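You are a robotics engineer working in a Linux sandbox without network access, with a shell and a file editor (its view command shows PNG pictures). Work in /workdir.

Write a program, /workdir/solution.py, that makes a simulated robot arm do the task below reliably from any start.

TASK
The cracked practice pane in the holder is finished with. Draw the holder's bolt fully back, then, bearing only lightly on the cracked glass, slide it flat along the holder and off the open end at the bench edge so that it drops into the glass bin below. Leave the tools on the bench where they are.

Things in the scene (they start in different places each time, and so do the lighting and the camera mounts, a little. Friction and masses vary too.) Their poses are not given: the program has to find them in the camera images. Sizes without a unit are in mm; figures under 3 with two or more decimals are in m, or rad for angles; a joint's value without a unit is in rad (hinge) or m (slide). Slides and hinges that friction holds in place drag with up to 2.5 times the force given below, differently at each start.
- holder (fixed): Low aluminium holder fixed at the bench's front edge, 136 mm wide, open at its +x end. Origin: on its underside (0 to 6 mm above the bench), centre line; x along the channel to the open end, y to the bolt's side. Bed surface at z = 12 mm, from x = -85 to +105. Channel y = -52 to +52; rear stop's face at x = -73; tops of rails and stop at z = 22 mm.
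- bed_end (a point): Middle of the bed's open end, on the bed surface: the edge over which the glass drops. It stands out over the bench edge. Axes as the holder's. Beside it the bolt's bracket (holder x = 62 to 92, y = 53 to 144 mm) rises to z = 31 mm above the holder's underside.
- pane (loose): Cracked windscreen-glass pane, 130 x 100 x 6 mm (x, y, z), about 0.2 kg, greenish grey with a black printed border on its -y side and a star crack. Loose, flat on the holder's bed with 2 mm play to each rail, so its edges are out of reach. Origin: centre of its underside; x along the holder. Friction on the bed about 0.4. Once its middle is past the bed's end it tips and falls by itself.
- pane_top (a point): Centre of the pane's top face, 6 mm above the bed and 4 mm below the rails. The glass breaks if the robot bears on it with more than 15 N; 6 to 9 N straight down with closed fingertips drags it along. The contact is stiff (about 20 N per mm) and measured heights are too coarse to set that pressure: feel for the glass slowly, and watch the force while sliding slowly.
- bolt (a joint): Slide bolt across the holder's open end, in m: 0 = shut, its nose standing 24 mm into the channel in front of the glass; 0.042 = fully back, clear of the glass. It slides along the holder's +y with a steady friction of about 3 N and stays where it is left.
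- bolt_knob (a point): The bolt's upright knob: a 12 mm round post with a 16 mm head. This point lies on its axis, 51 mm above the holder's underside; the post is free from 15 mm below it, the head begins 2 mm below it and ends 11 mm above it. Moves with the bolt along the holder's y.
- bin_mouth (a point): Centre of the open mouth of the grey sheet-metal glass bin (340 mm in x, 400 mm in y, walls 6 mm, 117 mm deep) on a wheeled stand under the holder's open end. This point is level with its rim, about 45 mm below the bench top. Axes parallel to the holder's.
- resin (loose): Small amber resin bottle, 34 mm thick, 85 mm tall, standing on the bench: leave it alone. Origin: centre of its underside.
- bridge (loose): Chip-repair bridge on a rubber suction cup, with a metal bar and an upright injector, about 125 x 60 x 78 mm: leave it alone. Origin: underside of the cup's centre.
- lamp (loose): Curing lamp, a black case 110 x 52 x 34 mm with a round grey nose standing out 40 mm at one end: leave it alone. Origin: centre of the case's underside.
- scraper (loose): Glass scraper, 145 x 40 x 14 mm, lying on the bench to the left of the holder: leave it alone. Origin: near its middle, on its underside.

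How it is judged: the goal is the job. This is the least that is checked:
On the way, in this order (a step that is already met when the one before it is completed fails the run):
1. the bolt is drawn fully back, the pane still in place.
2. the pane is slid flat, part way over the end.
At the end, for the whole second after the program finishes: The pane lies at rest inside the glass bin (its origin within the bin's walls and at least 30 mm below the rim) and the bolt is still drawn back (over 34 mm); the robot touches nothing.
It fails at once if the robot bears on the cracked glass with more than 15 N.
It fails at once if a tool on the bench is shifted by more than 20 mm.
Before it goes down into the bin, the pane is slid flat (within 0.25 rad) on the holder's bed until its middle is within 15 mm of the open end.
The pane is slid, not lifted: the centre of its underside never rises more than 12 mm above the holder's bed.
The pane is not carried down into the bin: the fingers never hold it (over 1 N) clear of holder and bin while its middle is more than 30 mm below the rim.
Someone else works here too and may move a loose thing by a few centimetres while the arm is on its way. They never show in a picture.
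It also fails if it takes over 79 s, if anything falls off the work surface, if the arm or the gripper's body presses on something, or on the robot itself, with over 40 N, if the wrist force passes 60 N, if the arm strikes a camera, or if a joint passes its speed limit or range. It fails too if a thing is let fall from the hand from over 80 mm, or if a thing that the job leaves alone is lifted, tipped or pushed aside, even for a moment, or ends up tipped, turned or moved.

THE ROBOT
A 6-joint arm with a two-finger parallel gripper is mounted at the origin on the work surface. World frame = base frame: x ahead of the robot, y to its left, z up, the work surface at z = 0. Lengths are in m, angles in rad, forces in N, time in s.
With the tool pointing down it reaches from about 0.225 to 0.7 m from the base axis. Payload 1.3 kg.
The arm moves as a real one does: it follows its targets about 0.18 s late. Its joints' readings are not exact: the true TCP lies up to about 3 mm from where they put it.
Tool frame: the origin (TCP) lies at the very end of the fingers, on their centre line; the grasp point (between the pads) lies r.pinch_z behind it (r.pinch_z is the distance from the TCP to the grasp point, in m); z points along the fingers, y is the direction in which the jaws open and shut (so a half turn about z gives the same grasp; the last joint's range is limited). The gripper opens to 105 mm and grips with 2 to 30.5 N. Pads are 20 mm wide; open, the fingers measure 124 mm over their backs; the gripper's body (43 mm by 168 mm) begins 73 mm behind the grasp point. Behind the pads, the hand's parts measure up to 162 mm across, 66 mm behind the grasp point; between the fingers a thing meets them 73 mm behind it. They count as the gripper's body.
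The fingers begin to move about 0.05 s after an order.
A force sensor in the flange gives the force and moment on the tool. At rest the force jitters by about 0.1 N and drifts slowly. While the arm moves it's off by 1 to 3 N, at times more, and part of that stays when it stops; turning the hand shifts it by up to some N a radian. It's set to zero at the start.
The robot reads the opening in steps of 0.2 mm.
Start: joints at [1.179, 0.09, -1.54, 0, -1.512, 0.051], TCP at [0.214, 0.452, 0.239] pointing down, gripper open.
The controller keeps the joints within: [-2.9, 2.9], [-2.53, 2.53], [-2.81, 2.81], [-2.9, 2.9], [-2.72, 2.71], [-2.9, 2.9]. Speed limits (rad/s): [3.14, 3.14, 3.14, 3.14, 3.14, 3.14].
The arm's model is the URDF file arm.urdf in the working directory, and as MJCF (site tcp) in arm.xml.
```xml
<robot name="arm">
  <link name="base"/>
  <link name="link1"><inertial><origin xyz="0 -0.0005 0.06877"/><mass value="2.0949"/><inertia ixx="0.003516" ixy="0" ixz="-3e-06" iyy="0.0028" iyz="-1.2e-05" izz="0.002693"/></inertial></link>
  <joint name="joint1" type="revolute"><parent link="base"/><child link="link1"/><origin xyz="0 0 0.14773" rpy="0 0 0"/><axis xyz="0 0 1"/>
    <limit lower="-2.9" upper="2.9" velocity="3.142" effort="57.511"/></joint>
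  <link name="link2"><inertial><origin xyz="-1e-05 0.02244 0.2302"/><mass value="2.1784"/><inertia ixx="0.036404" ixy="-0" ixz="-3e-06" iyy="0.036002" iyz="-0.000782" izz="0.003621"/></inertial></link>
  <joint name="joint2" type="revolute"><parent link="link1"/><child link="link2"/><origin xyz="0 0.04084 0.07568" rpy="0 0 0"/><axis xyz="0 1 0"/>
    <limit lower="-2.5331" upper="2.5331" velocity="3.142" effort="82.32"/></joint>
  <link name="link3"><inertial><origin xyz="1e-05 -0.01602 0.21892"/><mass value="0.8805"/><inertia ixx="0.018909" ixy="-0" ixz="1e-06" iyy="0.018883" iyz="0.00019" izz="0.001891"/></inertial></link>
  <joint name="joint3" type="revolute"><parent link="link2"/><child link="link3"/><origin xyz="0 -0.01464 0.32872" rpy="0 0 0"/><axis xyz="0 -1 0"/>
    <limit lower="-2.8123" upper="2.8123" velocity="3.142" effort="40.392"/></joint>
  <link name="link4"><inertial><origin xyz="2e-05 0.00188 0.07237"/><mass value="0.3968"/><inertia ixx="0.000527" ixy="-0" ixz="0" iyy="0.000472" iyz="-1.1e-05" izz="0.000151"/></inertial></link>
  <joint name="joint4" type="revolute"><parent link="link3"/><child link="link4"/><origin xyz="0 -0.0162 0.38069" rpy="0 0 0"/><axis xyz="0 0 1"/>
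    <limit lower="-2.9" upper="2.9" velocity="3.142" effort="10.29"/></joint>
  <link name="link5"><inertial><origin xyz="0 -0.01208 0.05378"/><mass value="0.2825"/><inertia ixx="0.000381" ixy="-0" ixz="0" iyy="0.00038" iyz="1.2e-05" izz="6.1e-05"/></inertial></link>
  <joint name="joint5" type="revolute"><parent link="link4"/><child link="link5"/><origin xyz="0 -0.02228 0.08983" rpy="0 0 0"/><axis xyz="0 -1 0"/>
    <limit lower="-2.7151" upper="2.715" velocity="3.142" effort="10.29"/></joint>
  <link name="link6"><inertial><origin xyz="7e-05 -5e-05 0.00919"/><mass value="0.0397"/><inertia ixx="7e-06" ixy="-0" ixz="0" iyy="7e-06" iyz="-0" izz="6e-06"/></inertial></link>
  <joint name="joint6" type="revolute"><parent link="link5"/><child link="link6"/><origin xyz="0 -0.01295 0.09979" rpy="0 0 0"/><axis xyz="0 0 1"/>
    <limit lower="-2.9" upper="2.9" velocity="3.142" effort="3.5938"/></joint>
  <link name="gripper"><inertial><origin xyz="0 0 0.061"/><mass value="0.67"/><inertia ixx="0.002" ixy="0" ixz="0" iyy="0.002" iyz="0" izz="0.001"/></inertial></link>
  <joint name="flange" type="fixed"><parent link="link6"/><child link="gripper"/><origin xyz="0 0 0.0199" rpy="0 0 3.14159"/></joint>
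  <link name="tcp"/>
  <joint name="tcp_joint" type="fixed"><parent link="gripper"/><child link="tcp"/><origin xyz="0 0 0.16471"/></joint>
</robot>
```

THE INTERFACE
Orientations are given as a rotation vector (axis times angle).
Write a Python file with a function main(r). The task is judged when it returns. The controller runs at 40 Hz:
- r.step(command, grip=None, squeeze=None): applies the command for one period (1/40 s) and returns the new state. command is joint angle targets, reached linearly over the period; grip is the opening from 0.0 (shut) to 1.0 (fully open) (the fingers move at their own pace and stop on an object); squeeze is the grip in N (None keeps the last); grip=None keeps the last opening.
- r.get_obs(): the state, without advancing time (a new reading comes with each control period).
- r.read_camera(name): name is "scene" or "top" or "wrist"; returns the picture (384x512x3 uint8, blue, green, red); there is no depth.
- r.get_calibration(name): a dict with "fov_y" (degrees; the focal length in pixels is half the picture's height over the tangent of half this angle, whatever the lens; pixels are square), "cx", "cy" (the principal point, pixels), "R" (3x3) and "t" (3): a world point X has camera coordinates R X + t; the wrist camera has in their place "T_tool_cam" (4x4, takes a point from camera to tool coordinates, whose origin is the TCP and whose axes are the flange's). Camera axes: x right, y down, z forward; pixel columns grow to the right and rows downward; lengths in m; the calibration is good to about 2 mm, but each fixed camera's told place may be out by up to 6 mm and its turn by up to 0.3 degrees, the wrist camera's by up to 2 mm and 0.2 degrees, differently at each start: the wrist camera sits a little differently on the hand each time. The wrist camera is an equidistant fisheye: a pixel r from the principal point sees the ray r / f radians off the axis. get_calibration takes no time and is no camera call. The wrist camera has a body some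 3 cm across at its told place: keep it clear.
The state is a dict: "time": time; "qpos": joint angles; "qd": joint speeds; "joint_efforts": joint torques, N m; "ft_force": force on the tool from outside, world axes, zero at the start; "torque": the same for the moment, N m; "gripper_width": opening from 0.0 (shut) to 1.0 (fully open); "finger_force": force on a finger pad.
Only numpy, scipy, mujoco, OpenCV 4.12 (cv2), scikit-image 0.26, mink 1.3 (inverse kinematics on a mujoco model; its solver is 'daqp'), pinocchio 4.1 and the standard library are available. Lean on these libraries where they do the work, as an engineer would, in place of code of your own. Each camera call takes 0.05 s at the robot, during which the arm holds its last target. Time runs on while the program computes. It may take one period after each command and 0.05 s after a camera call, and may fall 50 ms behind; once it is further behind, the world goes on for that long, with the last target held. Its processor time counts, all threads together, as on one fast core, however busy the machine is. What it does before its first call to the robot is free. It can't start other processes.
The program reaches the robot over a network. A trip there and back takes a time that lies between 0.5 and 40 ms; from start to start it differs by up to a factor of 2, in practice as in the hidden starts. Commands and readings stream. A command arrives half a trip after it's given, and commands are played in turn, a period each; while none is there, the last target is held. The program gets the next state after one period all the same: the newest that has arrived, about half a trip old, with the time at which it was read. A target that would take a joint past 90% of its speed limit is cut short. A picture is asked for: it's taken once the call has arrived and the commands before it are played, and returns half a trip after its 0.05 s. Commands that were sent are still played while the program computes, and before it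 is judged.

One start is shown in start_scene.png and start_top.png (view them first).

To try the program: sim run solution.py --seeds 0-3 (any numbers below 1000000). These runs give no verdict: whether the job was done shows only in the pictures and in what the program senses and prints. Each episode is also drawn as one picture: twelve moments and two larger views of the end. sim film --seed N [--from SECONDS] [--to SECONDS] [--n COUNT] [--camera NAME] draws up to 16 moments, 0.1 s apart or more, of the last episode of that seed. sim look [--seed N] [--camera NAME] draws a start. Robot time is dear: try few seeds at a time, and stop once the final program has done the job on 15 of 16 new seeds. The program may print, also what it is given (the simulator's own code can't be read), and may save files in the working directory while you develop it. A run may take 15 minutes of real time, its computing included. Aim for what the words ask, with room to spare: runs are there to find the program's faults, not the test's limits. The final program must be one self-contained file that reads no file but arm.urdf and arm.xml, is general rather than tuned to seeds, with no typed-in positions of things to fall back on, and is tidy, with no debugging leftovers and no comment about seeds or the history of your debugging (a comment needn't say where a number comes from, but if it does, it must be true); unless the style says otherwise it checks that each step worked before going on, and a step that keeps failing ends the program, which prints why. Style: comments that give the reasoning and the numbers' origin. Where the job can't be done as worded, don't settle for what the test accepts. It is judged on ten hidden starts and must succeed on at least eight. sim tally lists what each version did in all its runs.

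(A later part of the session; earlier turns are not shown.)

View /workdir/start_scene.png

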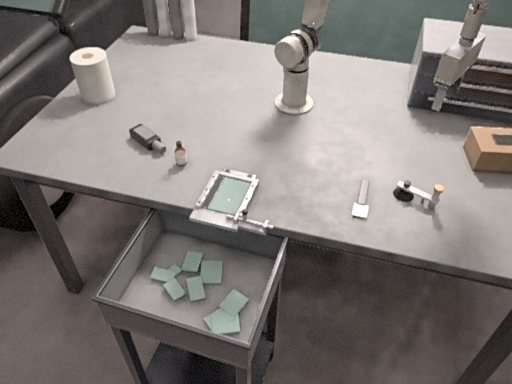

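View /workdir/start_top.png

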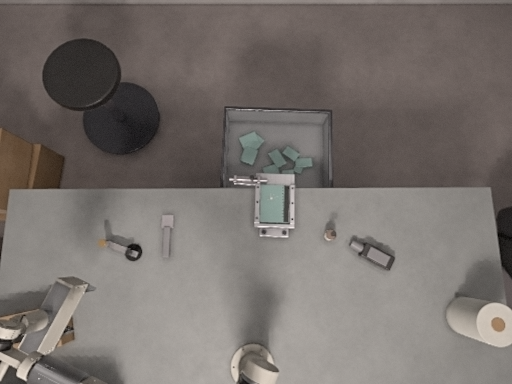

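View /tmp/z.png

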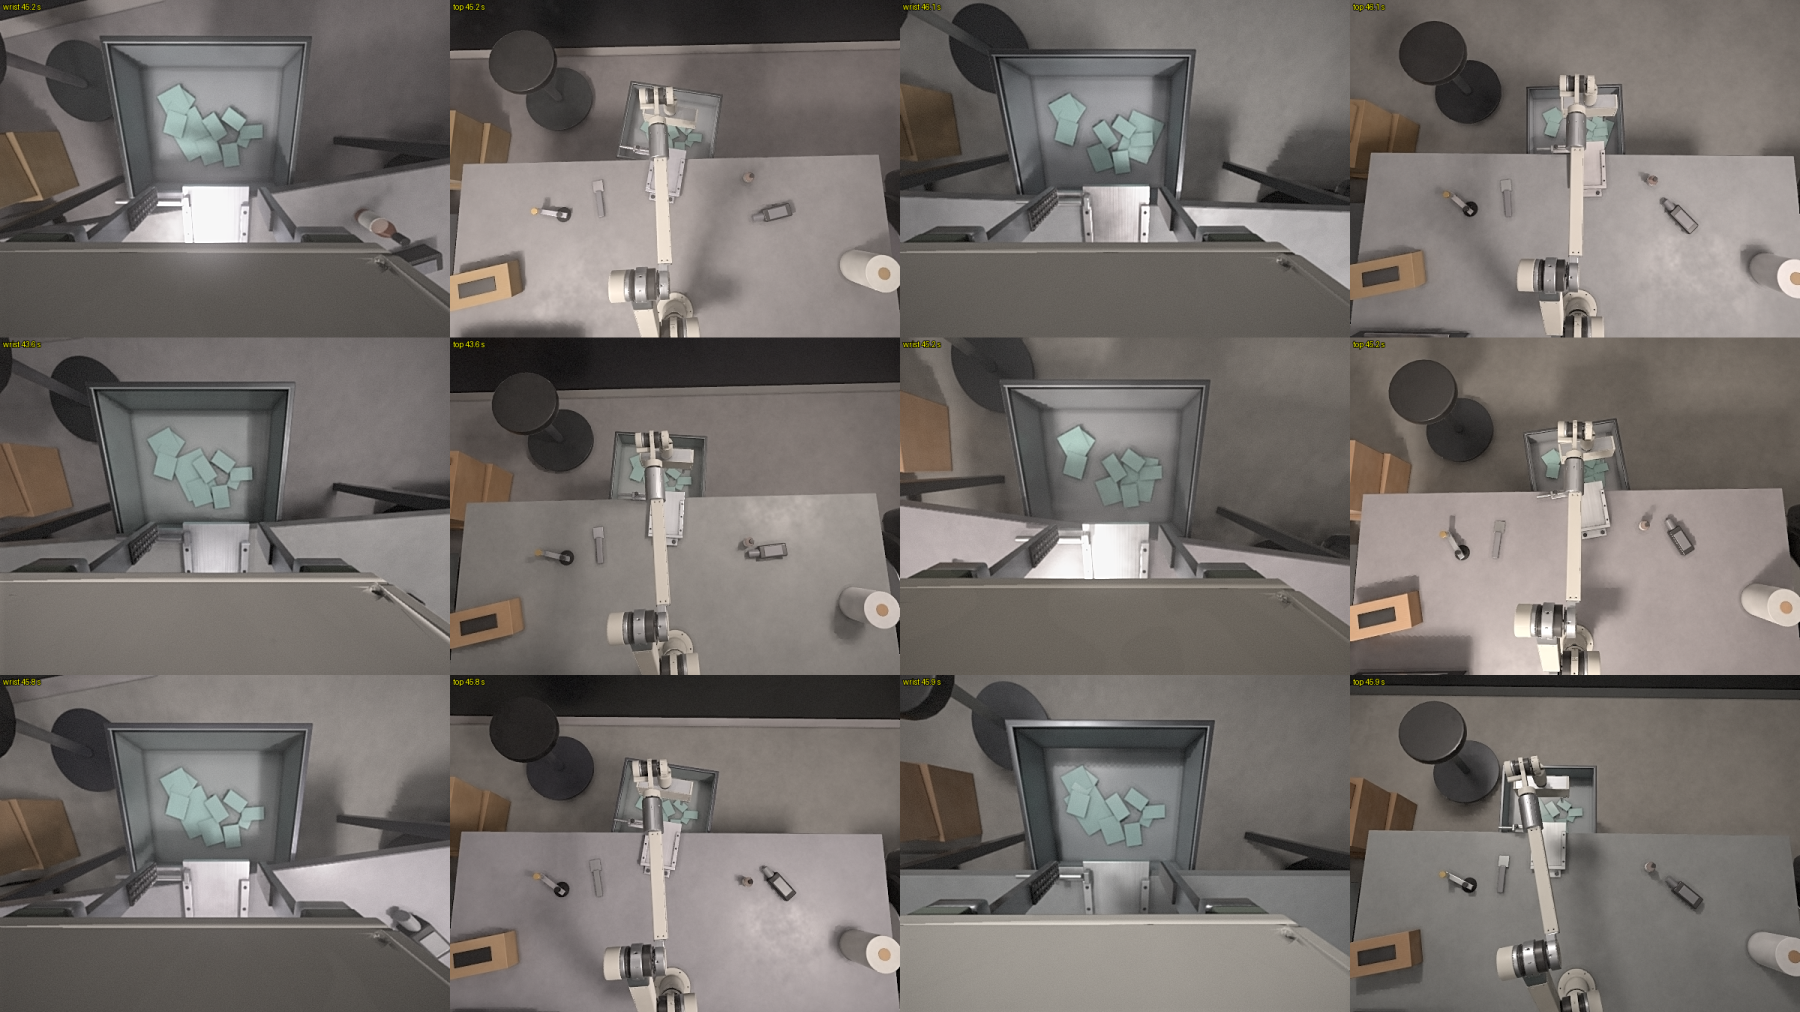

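```bash
cd /workdir; sim run solution.py --seeds 200-207 | tee dev/r1.txt | grep -v -e drawn -e printed
```

```text
seed 200: ran (47.9 s, 0.08 s of it while the program computed)
  peaks (forces smoothed over 0.04 s; joint_speed as a share of its limit): {'wrist_N': 17.91, 'joint_speed': 0.35}
    holder at [5.216e-01 4.130e-02 3.000e-04] m, yaw -0.130 rad
    bolt: drag 8.3 N, stop felt at y = 121.1 mm
    knob seen at y = 122.4 mm
    pane's middle at x = -4 mm
    glass felt at z = 19.5 mm
    slid to x = 88 mm at 6.8 N (peak 7.9 N), slip 0 mm
    done: the pane is in the bin (93 cm^2 of new glass seen there)
seed 201: ran (47.37 s, 0.07 s of it while the program computed)
  peaks (forces smoothed over 0.04 s; joint_speed as a share of its limit): {'wrist_N': 13.02, 'joint_speed': 0.37}
    holder at [0.5311 0.0101 0.0027] m, yaw 0.030 rad
    bolt: drag 4.4 N, stop felt at y = 122.3 mm
    knob seen at y = 123.0 mm
    pane's middle at x = -3 mm
    glass felt at z = 19.8 mm
    slid to x = 88 mm at 6.8 N (peak 8.1 N), slip 0 mm
    done: the pane is in the bin (58 cm^2 of new glass seen there)
seed 202: ran (47.68 s, 0.08 s of it while the program computed)
  peaks (forces smoothed over 0.04 s; joint_speed as a share of its limit): {'wrist_N': 13.14, 'joint_speed': 0.34}
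    holder at [ 0.5103 -0.012   0.0046] m, yaw 0.071 rad
    bolt: drag 5.4 N, stop felt at y = 121.7 mm
    knob seen at y = 123.1 mm
    pane's middle at x = -5 mm
    glass felt at z = 19.8 mm
    slid to x = 88 mm at 6.8 N (peak 7.7 N), slip 0 mm
    done: the pane is in the bin (77 cm^2 of new glass seen there)
seed 203: ran (46.58 s, 0.08 s of it while the program computed)
  peaks (forces smoothed over 0.04 s; joint_speed as a share of its limit): {'wrist_N': 15.23, 'joint_speed': 0.36}
    holder at [ 0.5248 -0.0365 -0.0009] m, yaw -0.112 rad
    bolt: drag 6.8 N, stop felt at y = 122.3 mm
    knob seen at y = 122.5 mm
    pane's middle at x = -4 mm
    glass felt at z = 21.0 mm
    slid to x = 88 mm at 6.8 N (peak 8.1 N), slip 0 mm
    done: the pane is in the bin (60 cm^2 of new glass seen there)
seed 204: ran (47.81 s, 0.07 s of it while the program computed)
  peaks (forces smoothed over 0.04 s; joint_speed as a share of its limit): {'wrist_N': 17.11, 'joint_speed': 0.35}
    holder at [0.517  0.0769 0.0038] m, yaw -0.113 rad
    bolt: drag 6.9 N, stop felt at y = 121.3 mm
    knob seen at y = 122.6 mm
    pane's middle at x = -7 mm
    glass felt at z = 19.5 mm
    slid to x = 88 mm at 6.8 N (peak 7.9 N), slip 0 mm
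    done: the pane is in the bin (76 cm^2 of new glass seen there)
seed 205: ran (49.08 s, 0.08 s of it while the program computed)
  peaks (forces smoothed over 0.04 s; joint_speed as a share of its limit): {'wrist_N': 14.44, 'joint_speed': 0.37}
    holder at [ 0.5304 -0.0636  0.0061] m, yaw -0.130 rad
    bolt: drag 6.0 N, stop felt at y = 121.5 mm
    knob seen at y = 122.7 mm
    pane's middle at x = -4 mm
    glass felt at z = 18.4 mm
    slid to x = 88 mm at 6.8 N (peak 7.8 N), slip 0 mm
    done: the pane is in the bin (79 cm^2 of new glass seen there)
seed 206: ran (47.54 s, 0.08 s of it while the program computed)
  peaks (forces smoothed over 0.04 s; joint_speed as a share of its limit): {'wrist_N': 15.11, 'joint_speed': 0.36}
    holder at [ 0.5282 -0.0256  0.0059] m, yaw -0.073 rad
    bolt: drag 7.1 N, stop felt at y = 121.8 mm
    knob seen at y = 122.5 mm
    pane's middle at x = -2 mm
    glass felt at z = 19.7 mm
    slid to x = 88 mm at 6.8 N (peak 7.7 N), slip 0 mm
    done: the pane is in the bin (73 cm^2 of new glass seen there)
seed 207: ran (48.07 s, 0.08 s of it while the program computed)
  peaks (forces smoothed over 0.04 s; joint_speed as a share of its limit): {'wrist_N': 14.31, 'joint_speed': 0.35}
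    holder at [0.5114 0.0013 0.0059] m, yaw 0.024 rad
    bolt: drag 5.9 N, stop felt at y = 121.0 mm
    knob seen at y = 122.6 mm
    pane's middle at x = -2 mm
    glass felt at z = 19.0 mm
    slid to x = 88 mm at 6.8 N (peak 7.7 N), slip 0 mm
    done: the pane is in the bin (74 cm^2 of new glass seen there)
8 run
```

```bash
cd /workdir; sim run solution.py --seeds 208-215 | tee dev/r2.txt | grep -v -e drawn -e printed; python - <<'E'
import cv2,re
F=re.findall(r'picture: (\S+)',open('dev/r1.txt').read()+open('dev/r2.txt').read()); print(len(F))
for k,n in enumerate(('z','v')):
    I=[]
    for f in F[8*k:8*k+8]:
        a=cv2.imread(f); I.append(cv2.hconcat([cv2.resize(a[:225,:300],(400,300)),cv2.resize(a[450:675,900:],(400,300)),a[690:990,130:480]]))
    if I: cv2.imwrite(f'/tmp/{n}.png',cv2.resize(cv2.vconcat([cv2.hconcat(I[i:i+2]) for i in range(0,len(I),2)]),None,fx=.85,fy=.85,interpolation=cv2.INTER_AREA))
E
```

View /tmp/z.png

View /tmp/v.png

```text
seed 208: ran (49.1 s, 0.09 s of it while the program computed)
  peaks (forces smoothed over 0.04 s; joint_speed as a share of its limit): {'wrist_N': 16.93, 'joint_speed': 0.37}
    holder at [0.5311 0.044  0.0028] m, yaw 0.013 rad
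    bolt: drag 7.7 N, stop felt at y = 123.3 mm
    knob seen at y = 123.0 mm
    pane's middle at x = -1 mm
    glass felt at z = 18.1 mm
    slid to x = 88 mm at 6.8 N (peak 7.6 N), slip 0 mm
    done: the pane is in the bin (87 cm^2 of new glass seen there)
seed 209: ran (49.63 s, 0.09 s of it while the program computed)
  peaks (forces smoothed over 0.04 s; joint_speed as a share of its limit): {'wrist_N': 18.21, 'joint_speed': 0.34}
    holder at [0.5103 0.0216 0.0057] m, yaw -0.199 rad
    bolt: drag 7.9 N, stop felt at y = 121.7 mm
    knob seen at y = 122.9 mm
    pane's middle at x = -6 mm
    glass felt at z = 18.0 mm
    slid to x = 88 mm at 6.8 N (peak 8.4 N), slip 0 mm
    done: the pane is in the bin (100 cm^2 of new glass seen there)
seed 210: ran (48.98 s, 0.08 s of it while the program computed)
  peaks (forces smoothed over 0.04 s; joint_speed as a share of its limit): {'wrist_N': 16.28, 'joint_speed': 0.36}
    holder at [0.5223 0.0442 0.003 ] m, yaw 0.045 rad
    bolt: drag 8.1 N, stop felt at y = 123.1 mm
    knob seen at y = 122.5 mm
    pane's middle at x = -7 mm
    glass felt at z = 19.0 mm
    slid to x = 88 mm at 6.8 N (peak 7.9 N), slip 0 mm
    done: the pane is in the bin (47 cm^2 of new glass seen there)
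seed 211: ran (48.89 s, 0.08 s of it while the program computed)
  peaks (forces smoothed over 0.04 s; joint_speed as a share of its limit): {'wrist_N': 13.79, 'joint_speed': 0.35}
    holder at [ 0.5158 -0.0282  0.002 ] m, yaw 0.050 rad
    bolt: drag 6.5 N, stop felt at y = 122.4 mm
    knob seen at y = 122.9 mm
    pane's middle at x = -5 mm
    glass felt at z = 18.8 mm
    slid to x = 88 mm at 6.8 N (peak 7.7 N), slip 0 mm
    done: the pane is in the bin (37 cm^2 of new glass seen there)
seed 212: ran (49.33 s, 0.08 s of it while the program computed)
  peaks (forces smoothed over 0.04 s; joint_speed as a share of its limit): {'wrist_N': 13.58, 'joint_speed': 0.35}
    holder at [ 0.5163 -0.0476  0.0039] m, yaw 0.112 rad
    bolt: drag 7.9 N, stop felt at y = 121.3 mm
    knob seen at y = 123.0 mm
    pane's middle at x = -6 mm
    glass felt at z = 18.5 mm
    slid to x = 88 mm at 6.9 N (peak 7.9 N), slip 2 mm
    done: the pane is in the bin (30 cm^2 of new glass seen there)
seed 213: ran (48.74 s, 0.08 s of it while the program computed)
  peaks (forces smoothed over 0.04 s; joint_speed as a share of its limit): {'wrist_N': 15.02, 'joint_speed': 0.35}
    holder at [0.5206 0.0504 0.0033] m, yaw -0.048 rad
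    bolt: drag 4.9 N, stop felt at y = 122.6 mm
    knob seen at y = 122.9 mm
    pane's middle at x = -5 mm
    glass felt at z = 18.7 mm
    slid to x = 88 mm at 6.8 N (peak 7.8 N), slip 0 mm
    done: the pane is in the bin (70 cm^2 of new glass seen there)
seed 214: ran (48.53 s, 0.08 s of it while the program computed)
  peaks (forces smoothed over 0.04 s; joint_speed as a share of its limit): {'wrist_N': 13.49, 'joint_speed': 0.33}
    holder at [ 5.049e-01 -1.850e-02  4.000e-04] m, yaw 0.155 rad
    bolt: drag 8.2 N, stop felt at y = 123.1 mm
    knob seen at y = 123.3 mm
    pane's middle at x = -4 mm
    glass felt at z = 19.4 mm
    slid to x = 88 mm at 6.9 N (peak 7.7 N), slip 0 mm
    done: the pane is in the bin (84 cm^2 of new glass seen there)
seed 215: ran (48.66 s, 0.07 s of it while the program computed)
  peaks (forces smoothed over 0.04 s; joint_speed as a share of its limit): {'wrist_N': 16.52, 'joint_speed': 0.36}
    holder at [ 0.529  -0.1081  0.0063] m, yaw 0.137 rad
    bolt: drag 5.6 N, stop felt at y = 122.3 mm
    knob seen at y = 122.7 mm
    pane's middle at x = -4 mm
    glass felt at z = 19.3 mm
    slid to x = 88 mm at 7.0 N (peak 8.4 N), slip 3 mm
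    done: the pane is in the bin (70 cm^2 of new glass seen there)
8 run
16
```

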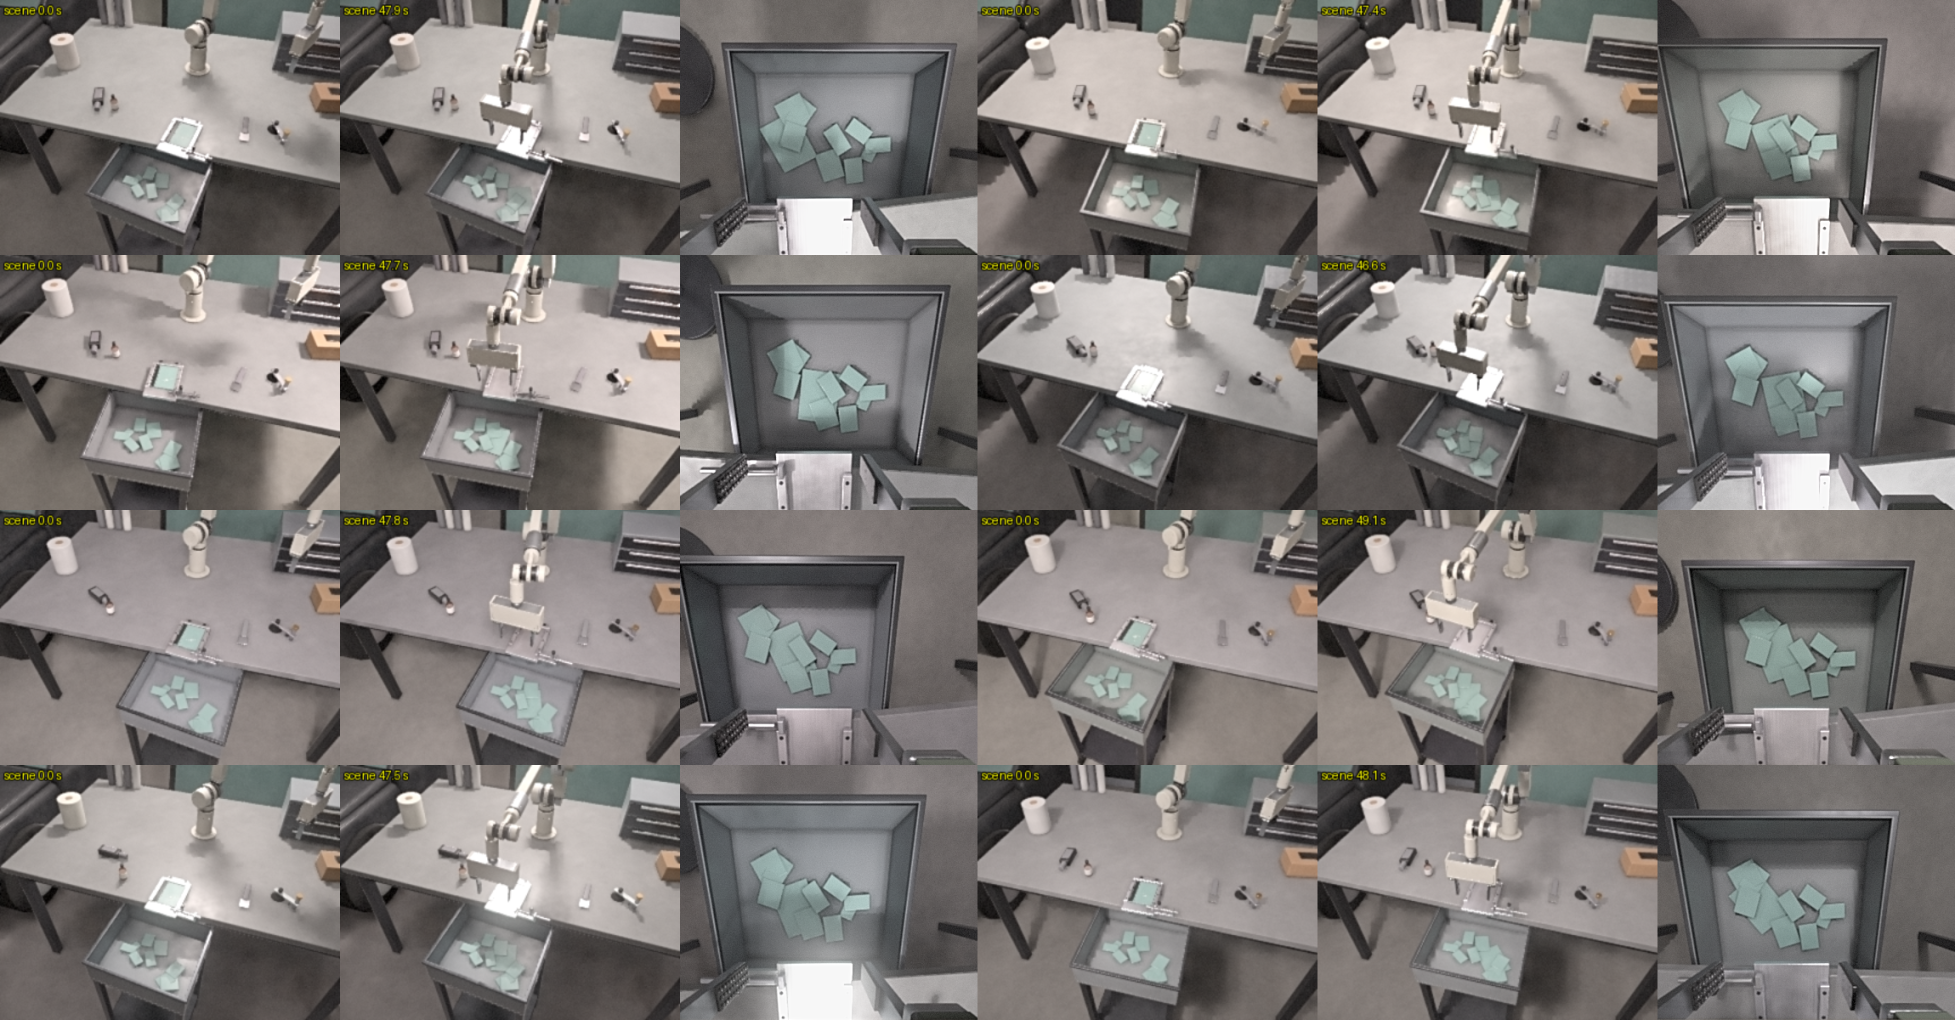

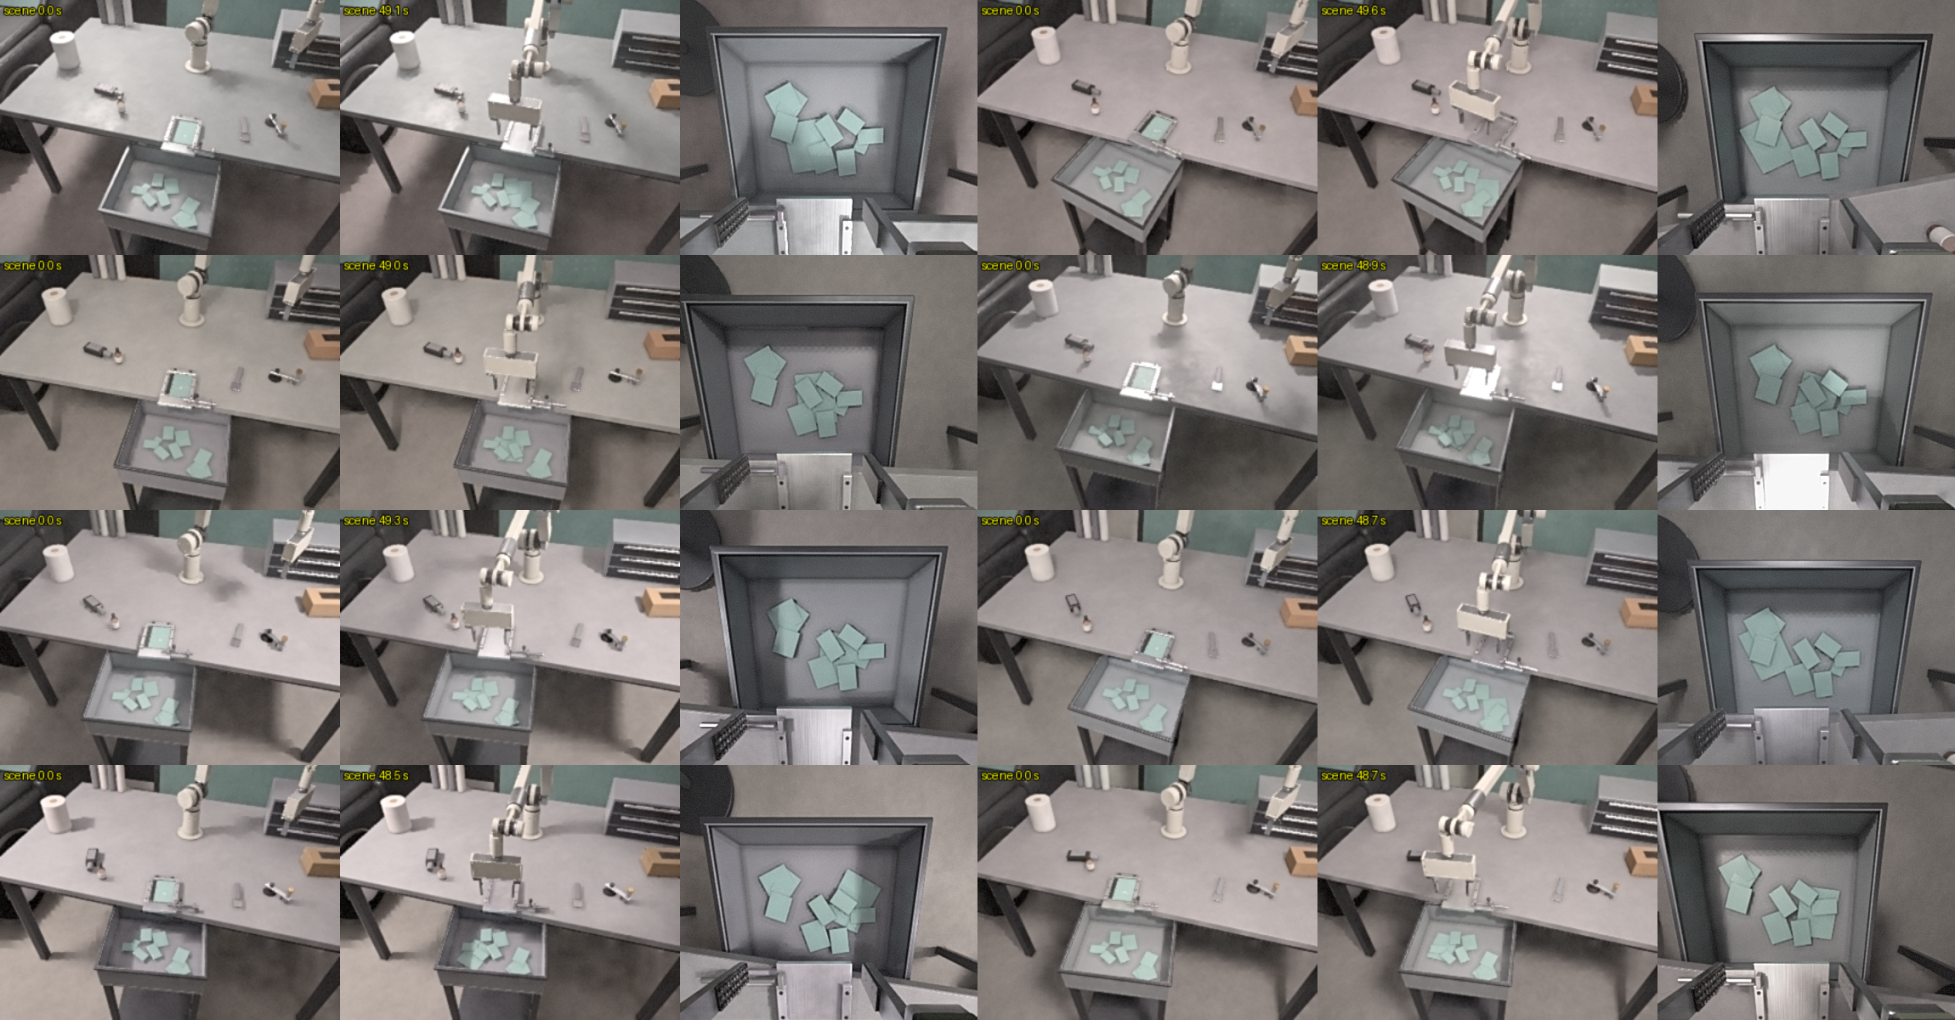

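```bash
cd /workdir; sim film --seed 212 --from 44.4 --to 49.2 --n 12 --camera scene; cp $(ls -t pics/part_*212.png | head -1) /tmp/p.png; python -c "
import cv2,glob
a=cv2.imread(glob.glob('pics/film_*_212.png')[0]); b=cv2.imread('/tmp/p.png')
c=cv2.resize(a[720:930,170:430],(b.shape[1]*2//3,b.shape[0]),interpolation=cv2.INTER_CUBIC); cv2.imwrite('/tmp/z.png',cv2.hconcat([b,c]))"; sim tally solution.py; sed -n 1,70p solution.py; sed -n '/the job$/,$p' solution.py
```

View /tmp/z.png

```text
picture: /workdir/pics/part_1_212.png
version 1, dev/p0.py: 1 runs, on seeds 0; peak wrist force 0 N, highest fall 0 mm, largest shift of a thing to be left alone 0 mm
version 2, dev/p1.py: 4 runs, on seeds 0-1,4,9; peak wrist force 1 N, highest fall 0 mm, largest shift of a thing to be left alone 0 mm
version 3, dev/run.py: 1 runs, on seeds 0; peak wrist force 16 N, highest fall 0 mm, largest shift of a thing to be left alone 0 mm
version 4, dev/run.py: 1 runs, on seeds 0; peak wrist force 16 N, highest fall 60 mm, largest shift of a thing to be left alone 0 mm
version 5, dev/run.py: 3 runs, on seeds 0-1,8; peak wrist force 17 N, highest fall 77 mm, largest shift of a thing to be left alone 0 mm
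version 6, dev/run.py: 1 runs, on seeds 10; peak wrist force 15 N, highest fall 69 mm, largest shift of a thing to be left alone 0 mm
version 7, solution.py: 6 runs, on seeds 100-105; peak wrist force 18 N, highest fall 79 mm, largest shift of a thing to be left alone 0 mm
version 8, solution.py as it stands: 16 runs, on seeds 200-215; peak wrist force 18 N, highest fall 79 mm, largest shift of a thing to be left alone 0 mm
"""Draw the holder's bolt back, then slide the cracked pane off the bed into the bin.

The top camera finds the pane roughly. The wrist camera then fixes the holder's pose from the six
screws on its rails and finds the bolt's knob. The bolt's end stop and the glass are found by
touch, and each step is checked in a picture before the next one begins.

Positions are in mm in the holder's frame (x to the open end, y to the bolt's side, z up from its
underside) unless they are called world positions, which are in m.
"""
import cv2
import mujoco
import numpy as np
from scipy.ndimage import binary_opening
from scipy.optimize import least_squares
from scipy.spatial.transform import Rotation

DT = 1 / 40
TIME_LIMIT = 79.0

# Sizes from the task description.
BED_END_X = 105.0
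REAR_STOP_X = -73.0
RAIL_TOP_Z = 22.0
GLASS_TOP_Z = 18.0
PANE_LENGTH = 130.0
KNOB_TOP_Z = 62.0
KNOB_HEAD_Z = 55.5          # middle of the head, and so of its outline from any side
KNOB_RADIUS = 8.0
BRACKET_X = (62.0, 92.0)
BRACKET_Y = (53.0, 144.0)
BIN_FLOOR_Z = -165.0        # rim 45 below the bench, 117 deep, holder about 3 above the bench
JAW_SPAN = 105.0

# The holder's and the pane's looks, measured in rectified wrist pictures.
SCREWS = np.array([[x, y, RAIL_TOP_Z] for x in (-55.0, 0.0, 52.0) for y in (-60.0, 60.0)])
SCREW_RADIUS = 3.5
KNOB_BACK_Y = 122.0         # the knob's axis with the bolt against its end stop
GREEN_WIDTH = 80.0          # the pane without its black border ...
GREEN_CENTRE_Y = 10.0       # ... is centred this far to the bolt's side
GREEN_STEP = 0.028          # half the least step in greenness from bare metal to glass

# Places for the fingertips while looking. The camera sits 66 mm ahead of them and 143 mm higher.
PANE_LOOKOUT = (0.0, 0.0, 150.0)        # whole holder seen between the open fingers
KNOB_LOOKOUT = (20.0, 105.0, 120.0)     # camera almost straight above the knob
BIN_LOOKOUT = (150.0, 0.0, 150.0)
CLEAR_Z = 100.0                         # above the knob and the tallest tool (85 mm)

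# Fingertips 11 mm above the bracket; the pads then cover the knob's head (z = 49 to 62).
KNOB_GRIP_Z = 42.0
KNOB_SQUEEZE = 20.0         # N, well above the bolt's greatest drag of 7.5 N

# The fingertips press behind the pane's middle and stop while still wholly over the bed (pads are
# 20 mm wide). They thus keep the pane flat until its middle is some 20 mm past the end, and it
# tips only when they lift.
PRESS_BEHIND = 40.0
SLIDE_END_X = BED_END_X - 17.0
PRESS_FORCES = (7.0, 8.5, 9.0)  # N, per attempt, within the advised 6 to 9 N: light, then firmer
SLIDE_SPEED = 10.0              # mm/s
CREEP_SPEED = 1.0               # mm/s, over the first ...
CREEP_LENGTH = 2.5              # ... mm of a slide
MAX_SLIP = 12.0                 # mm; with more, the pane's middle might not clear the end


class StepFailed(Exception):
    """A step could not be done; the message says why."""


# --------------------------------------------------------------------------------- geometry

class Frame:
# ---------------------------------------------------------------------------------- the job

def locate_holder(arm):
    """Set the arm's frame to the holder's."""
    top_view = View(arm.robot.read_camera("top"), arm.robot.get_calibration("top"))
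    for guess in rough_holder_frames(top_view):
        arm.frame = guess
        # A view from a little further on moves any glare off the screws.
        for shift in (0.0, 25.0):
            arm.swing_to(np.add(PANE_LOOKOUT, (shift, 0, 0)))
            holder = fit_holder(arm.look(), guess)
            if holder is not None:
                arm.frame = holder
                print(f"holder at {holder.origin.round(4)} m, yaw {holder.yaw:.3f} rad")
                return
    raise StepFailed("the holder was not found")


def locate_knob(arm):
    for shift in (0.0, -25.0, 25.0):
        arm.move_to(np.add(KNOB_LOOKOUT, (shift, 0, 0)))
        knob = find_knob(arm.look(), arm.frame)
        if knob is not None:
            return knob
    raise StepFailed("the bolt's knob was not found")


def pull_to_stop(arm):
    """Pull the gripped knob along +y until the end stop is felt, then ease the pull off.

    The stop shows as a rise of 4 N over the drag on the way. The arm gives sideways (measured:
    about 1.5 N/mm), so the target runs well ahead and progress is read from the joints.
    """
    point, drags = arm.target, []
    while point[1] < KNOB_BACK_Y + 20 and np.linalg.norm(arm.force) < 30:
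        far = arm.tip[1] < KNOB_BACK_Y - 8
        point[1] += (20.0 if far else 6.0) * DT
        arm.step(point)
        drags.append(-arm.force[1])
        if not far and len(drags) > 10 and np.mean(drags[-3:]) > np.median(drags) + 4:
            print(f"bolt: drag {np.median(drags):.1f} N, stop felt at y = {arm.tip[1]:.1f} mm")
            break
    # Released under load, the hand would spring forward. A little lead keeps the bolt at its stop.
    point[1] = arm.tip[1] + 1
    arm.move_to(point)
    arm.wait(0.2)


def draw_bolt(arm):
    arm.set_jaws(45.0)
    knob = locate_knob(arm)
    for _ in range(3):
        # Aim 2 mm to the open side: the jaws then centre the knob by drawing the bolt, where the
        # opposite error would force it against its shut stop.
        x, y = knob[0], knob[1] + 2
        arm.move_to((x, y, KNOB_TOP_Z + 15))
        arm.zero_force()
        arm.move_to((x, y, KNOB_GRIP_Z), speed=45.0, max_force=12.0)
        arm.set_jaws(0.0, KNOB_SQUEEZE)
        arm.wait(0.6)
        if abs(arm.opening - 2 * KNOB_RADIUS) < 5:
            pull_to_stop(arm)
        arm.set_jaws(45.0)
        arm.wait(0.4)
        arm.rise_to(KNOB_TOP_Z + 25)
        knob = locate_knob(arm)
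        print(f"knob seen at y = {knob[1]:.1f} mm")
        if knob[1] > KNOB_BACK_Y - 2:
            return
    raise StepFailed("the bolt would not come fully back")


def feel_for_glass(arm, expected_z):
    """Lower the fingertips until they touch.

    At 1 mm/s, the 0.25 s by which the arm runs on adds at most 5 N to the 1.5 N that stops it.
    """
    point, readings = arm.target, [0.0]
    while point[2] > expected_z - 5:
        point[2] -= 1.0 * DT
        arm.step(point)
        readings.append(arm.force[2])
        if np.mean(readings[-2:]) > 1.5:
            return arm.tip[2]
    raise StepFailed("no glass was felt where it was seen")


def press_and_advance(arm, point, press, speed):
    """One period of force control: `point` moves along x, and in z so as to hold `press`.

    The gain of 0.25 mm/s per N gives a time constant of 0.5 to 1 s with the arm's give in series
    with the contact (measured: 4 to 8 N/mm), and is still stable at 20 N/mm with 0.25 s of delay.
    From 1.5 N above `press` the hand slows down and backs off faster, and at 3.5 N above it
    halts, short of the 15 N that break the glass. Nor does it advance while out of contact.
    """
    force = arm.force[2]
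    excess = max(0.0, force - press - 1.5)
    point[2] += (0.25 * (force - press) + 0.25 * excess) * DT
    if force > 1.0:
        point[0] += speed * max(0.0, 1 - excess / 2) * DT
    arm.step(point)
    return force


def slide_pane(arm, press):
    """From touching the glass, drag it towards the open end; give up early if the tips slip."""
    gauge = SlipGauge(arm.frame, arm.look(settle=0), arm.tip)
    point = arm.target
    start_x = checked_x = point[0]
    speed, lag, forces = CREEP_SPEED, 0, []
    while point[0] < SLIDE_END_X:
        if arm.time_left < 4:
            raise StepFailed("time ran out while sliding the pane")
        # Until the joints break loose, advancing wedges the tips down (measured: 6 N per mm). So
        # creep at first, and ask for the full pressure only as that stretch ends.
        crept = (point[0] - start_x) / CREEP_LENGTH
        if crept > 1:
            speed = min(SLIDE_SPEED, speed + 5.0 * DT)
        forces.append(press_and_advance(arm, point, np.interp(crept, (0, 1), (3.0, press)), speed))
        if point[0] > checked_x + MAX_SLIP:
            checked_x = point[0]
            lag = gauge.lag(arm.look(settle=0), arm.tip)
            if lag is None or lag > MAX_SLIP:
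                break
    for _ in range(round(0.3 / DT)):
        forces.append(press_and_advance(arm, point, press, 0.0))
    print(f"slid to x = {point[0]:.0f} mm at {np.median(forces):.1f} N (peak {max(forces):.1f} N), "
          f"slip {lag} mm")


def locate_pane(arm):
    arm.set_jaws(JAW_SPAN)
    arm.move_to(PANE_LOOKOUT)
    return find_pane(arm.look(), arm.frame)


def push_pane_off(arm):
    # The height from the camera can be 3 mm out, and a fast landing would break the glass, so the
    # slow descent begins 8 mm above it. A later attempt starts from the height that was felt.
    glass_z, clearance = GLASS_TOP_Z, 8.0
    pane_x = locate_pane(arm)
    if pane_x is None:
        raise StepFailed("no pane is seen in the holder")
    for press in PRESS_FORCES:
        if arm.time_left < 16:
            raise StepFailed("too little time is left to slide the pane")
        print(f"pane's middle at x = {pane_x:.0f} mm")
        arm.set_jaws(0.0, KNOB_SQUEEZE)
        x = min(pane_x - PRESS_BEHIND, SLIDE_END_X - 10)
        arm.move_to((x, 0, glass_z + 20))
        arm.move_to((x, 0, glass_z + clearance), speed=20.0)
        arm.zero_force()
        glass_z, clearance = feel_for_glass(arm, glass_z), 2.5
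        print(f"glass felt at z = {glass_z:.1f} mm")
        slide_pane(arm, press)
        # Straight up and briskly, out of the way of the pane's rising tail.
        arm.rise_to(CLEAR_Z)
        pane_x = locate_pane(arm)
        if pane_x is None:
            return
    raise StepFailed("the pane is still on the bed")


def look_into_bin(arm):
    arm.move_to(BIN_LOOKOUT, speed=160.0)
    return arm.look()


def do_job(arm):
    locate_holder(arm)
    draw_bolt(arm)
    arm.set_jaws(JAW_SPAN)
    bin_before = look_into_bin(arm)
    push_pane_off(arm)
    gained = new_glass_in_bin(bin_before, look_into_bin(arm), arm.frame)
    # The pane may lie on shards or partly under the bed, so only a part of it need show as new.
    if gained < 0.1 * PANE_LENGTH * GREEN_WIDTH:
        raise StepFailed("the pane has left the holder but is not seen in the bin")
    print(f"done: the pane is in the bin ({gained / 100:.0f} cm^2 of new glass seen there)")


def main(r):
    cv2.setNumThreads(1)
    arm = Arm(r)
    try:
        do_job(arm)
    except StepFailed as failure:
        print(f"stopped: {failure}")
        # Leave with the hand clear of everything.
        if arm.target[2] < CLEAR_Z:
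            arm.rise_to(CLEAR_Z)
```

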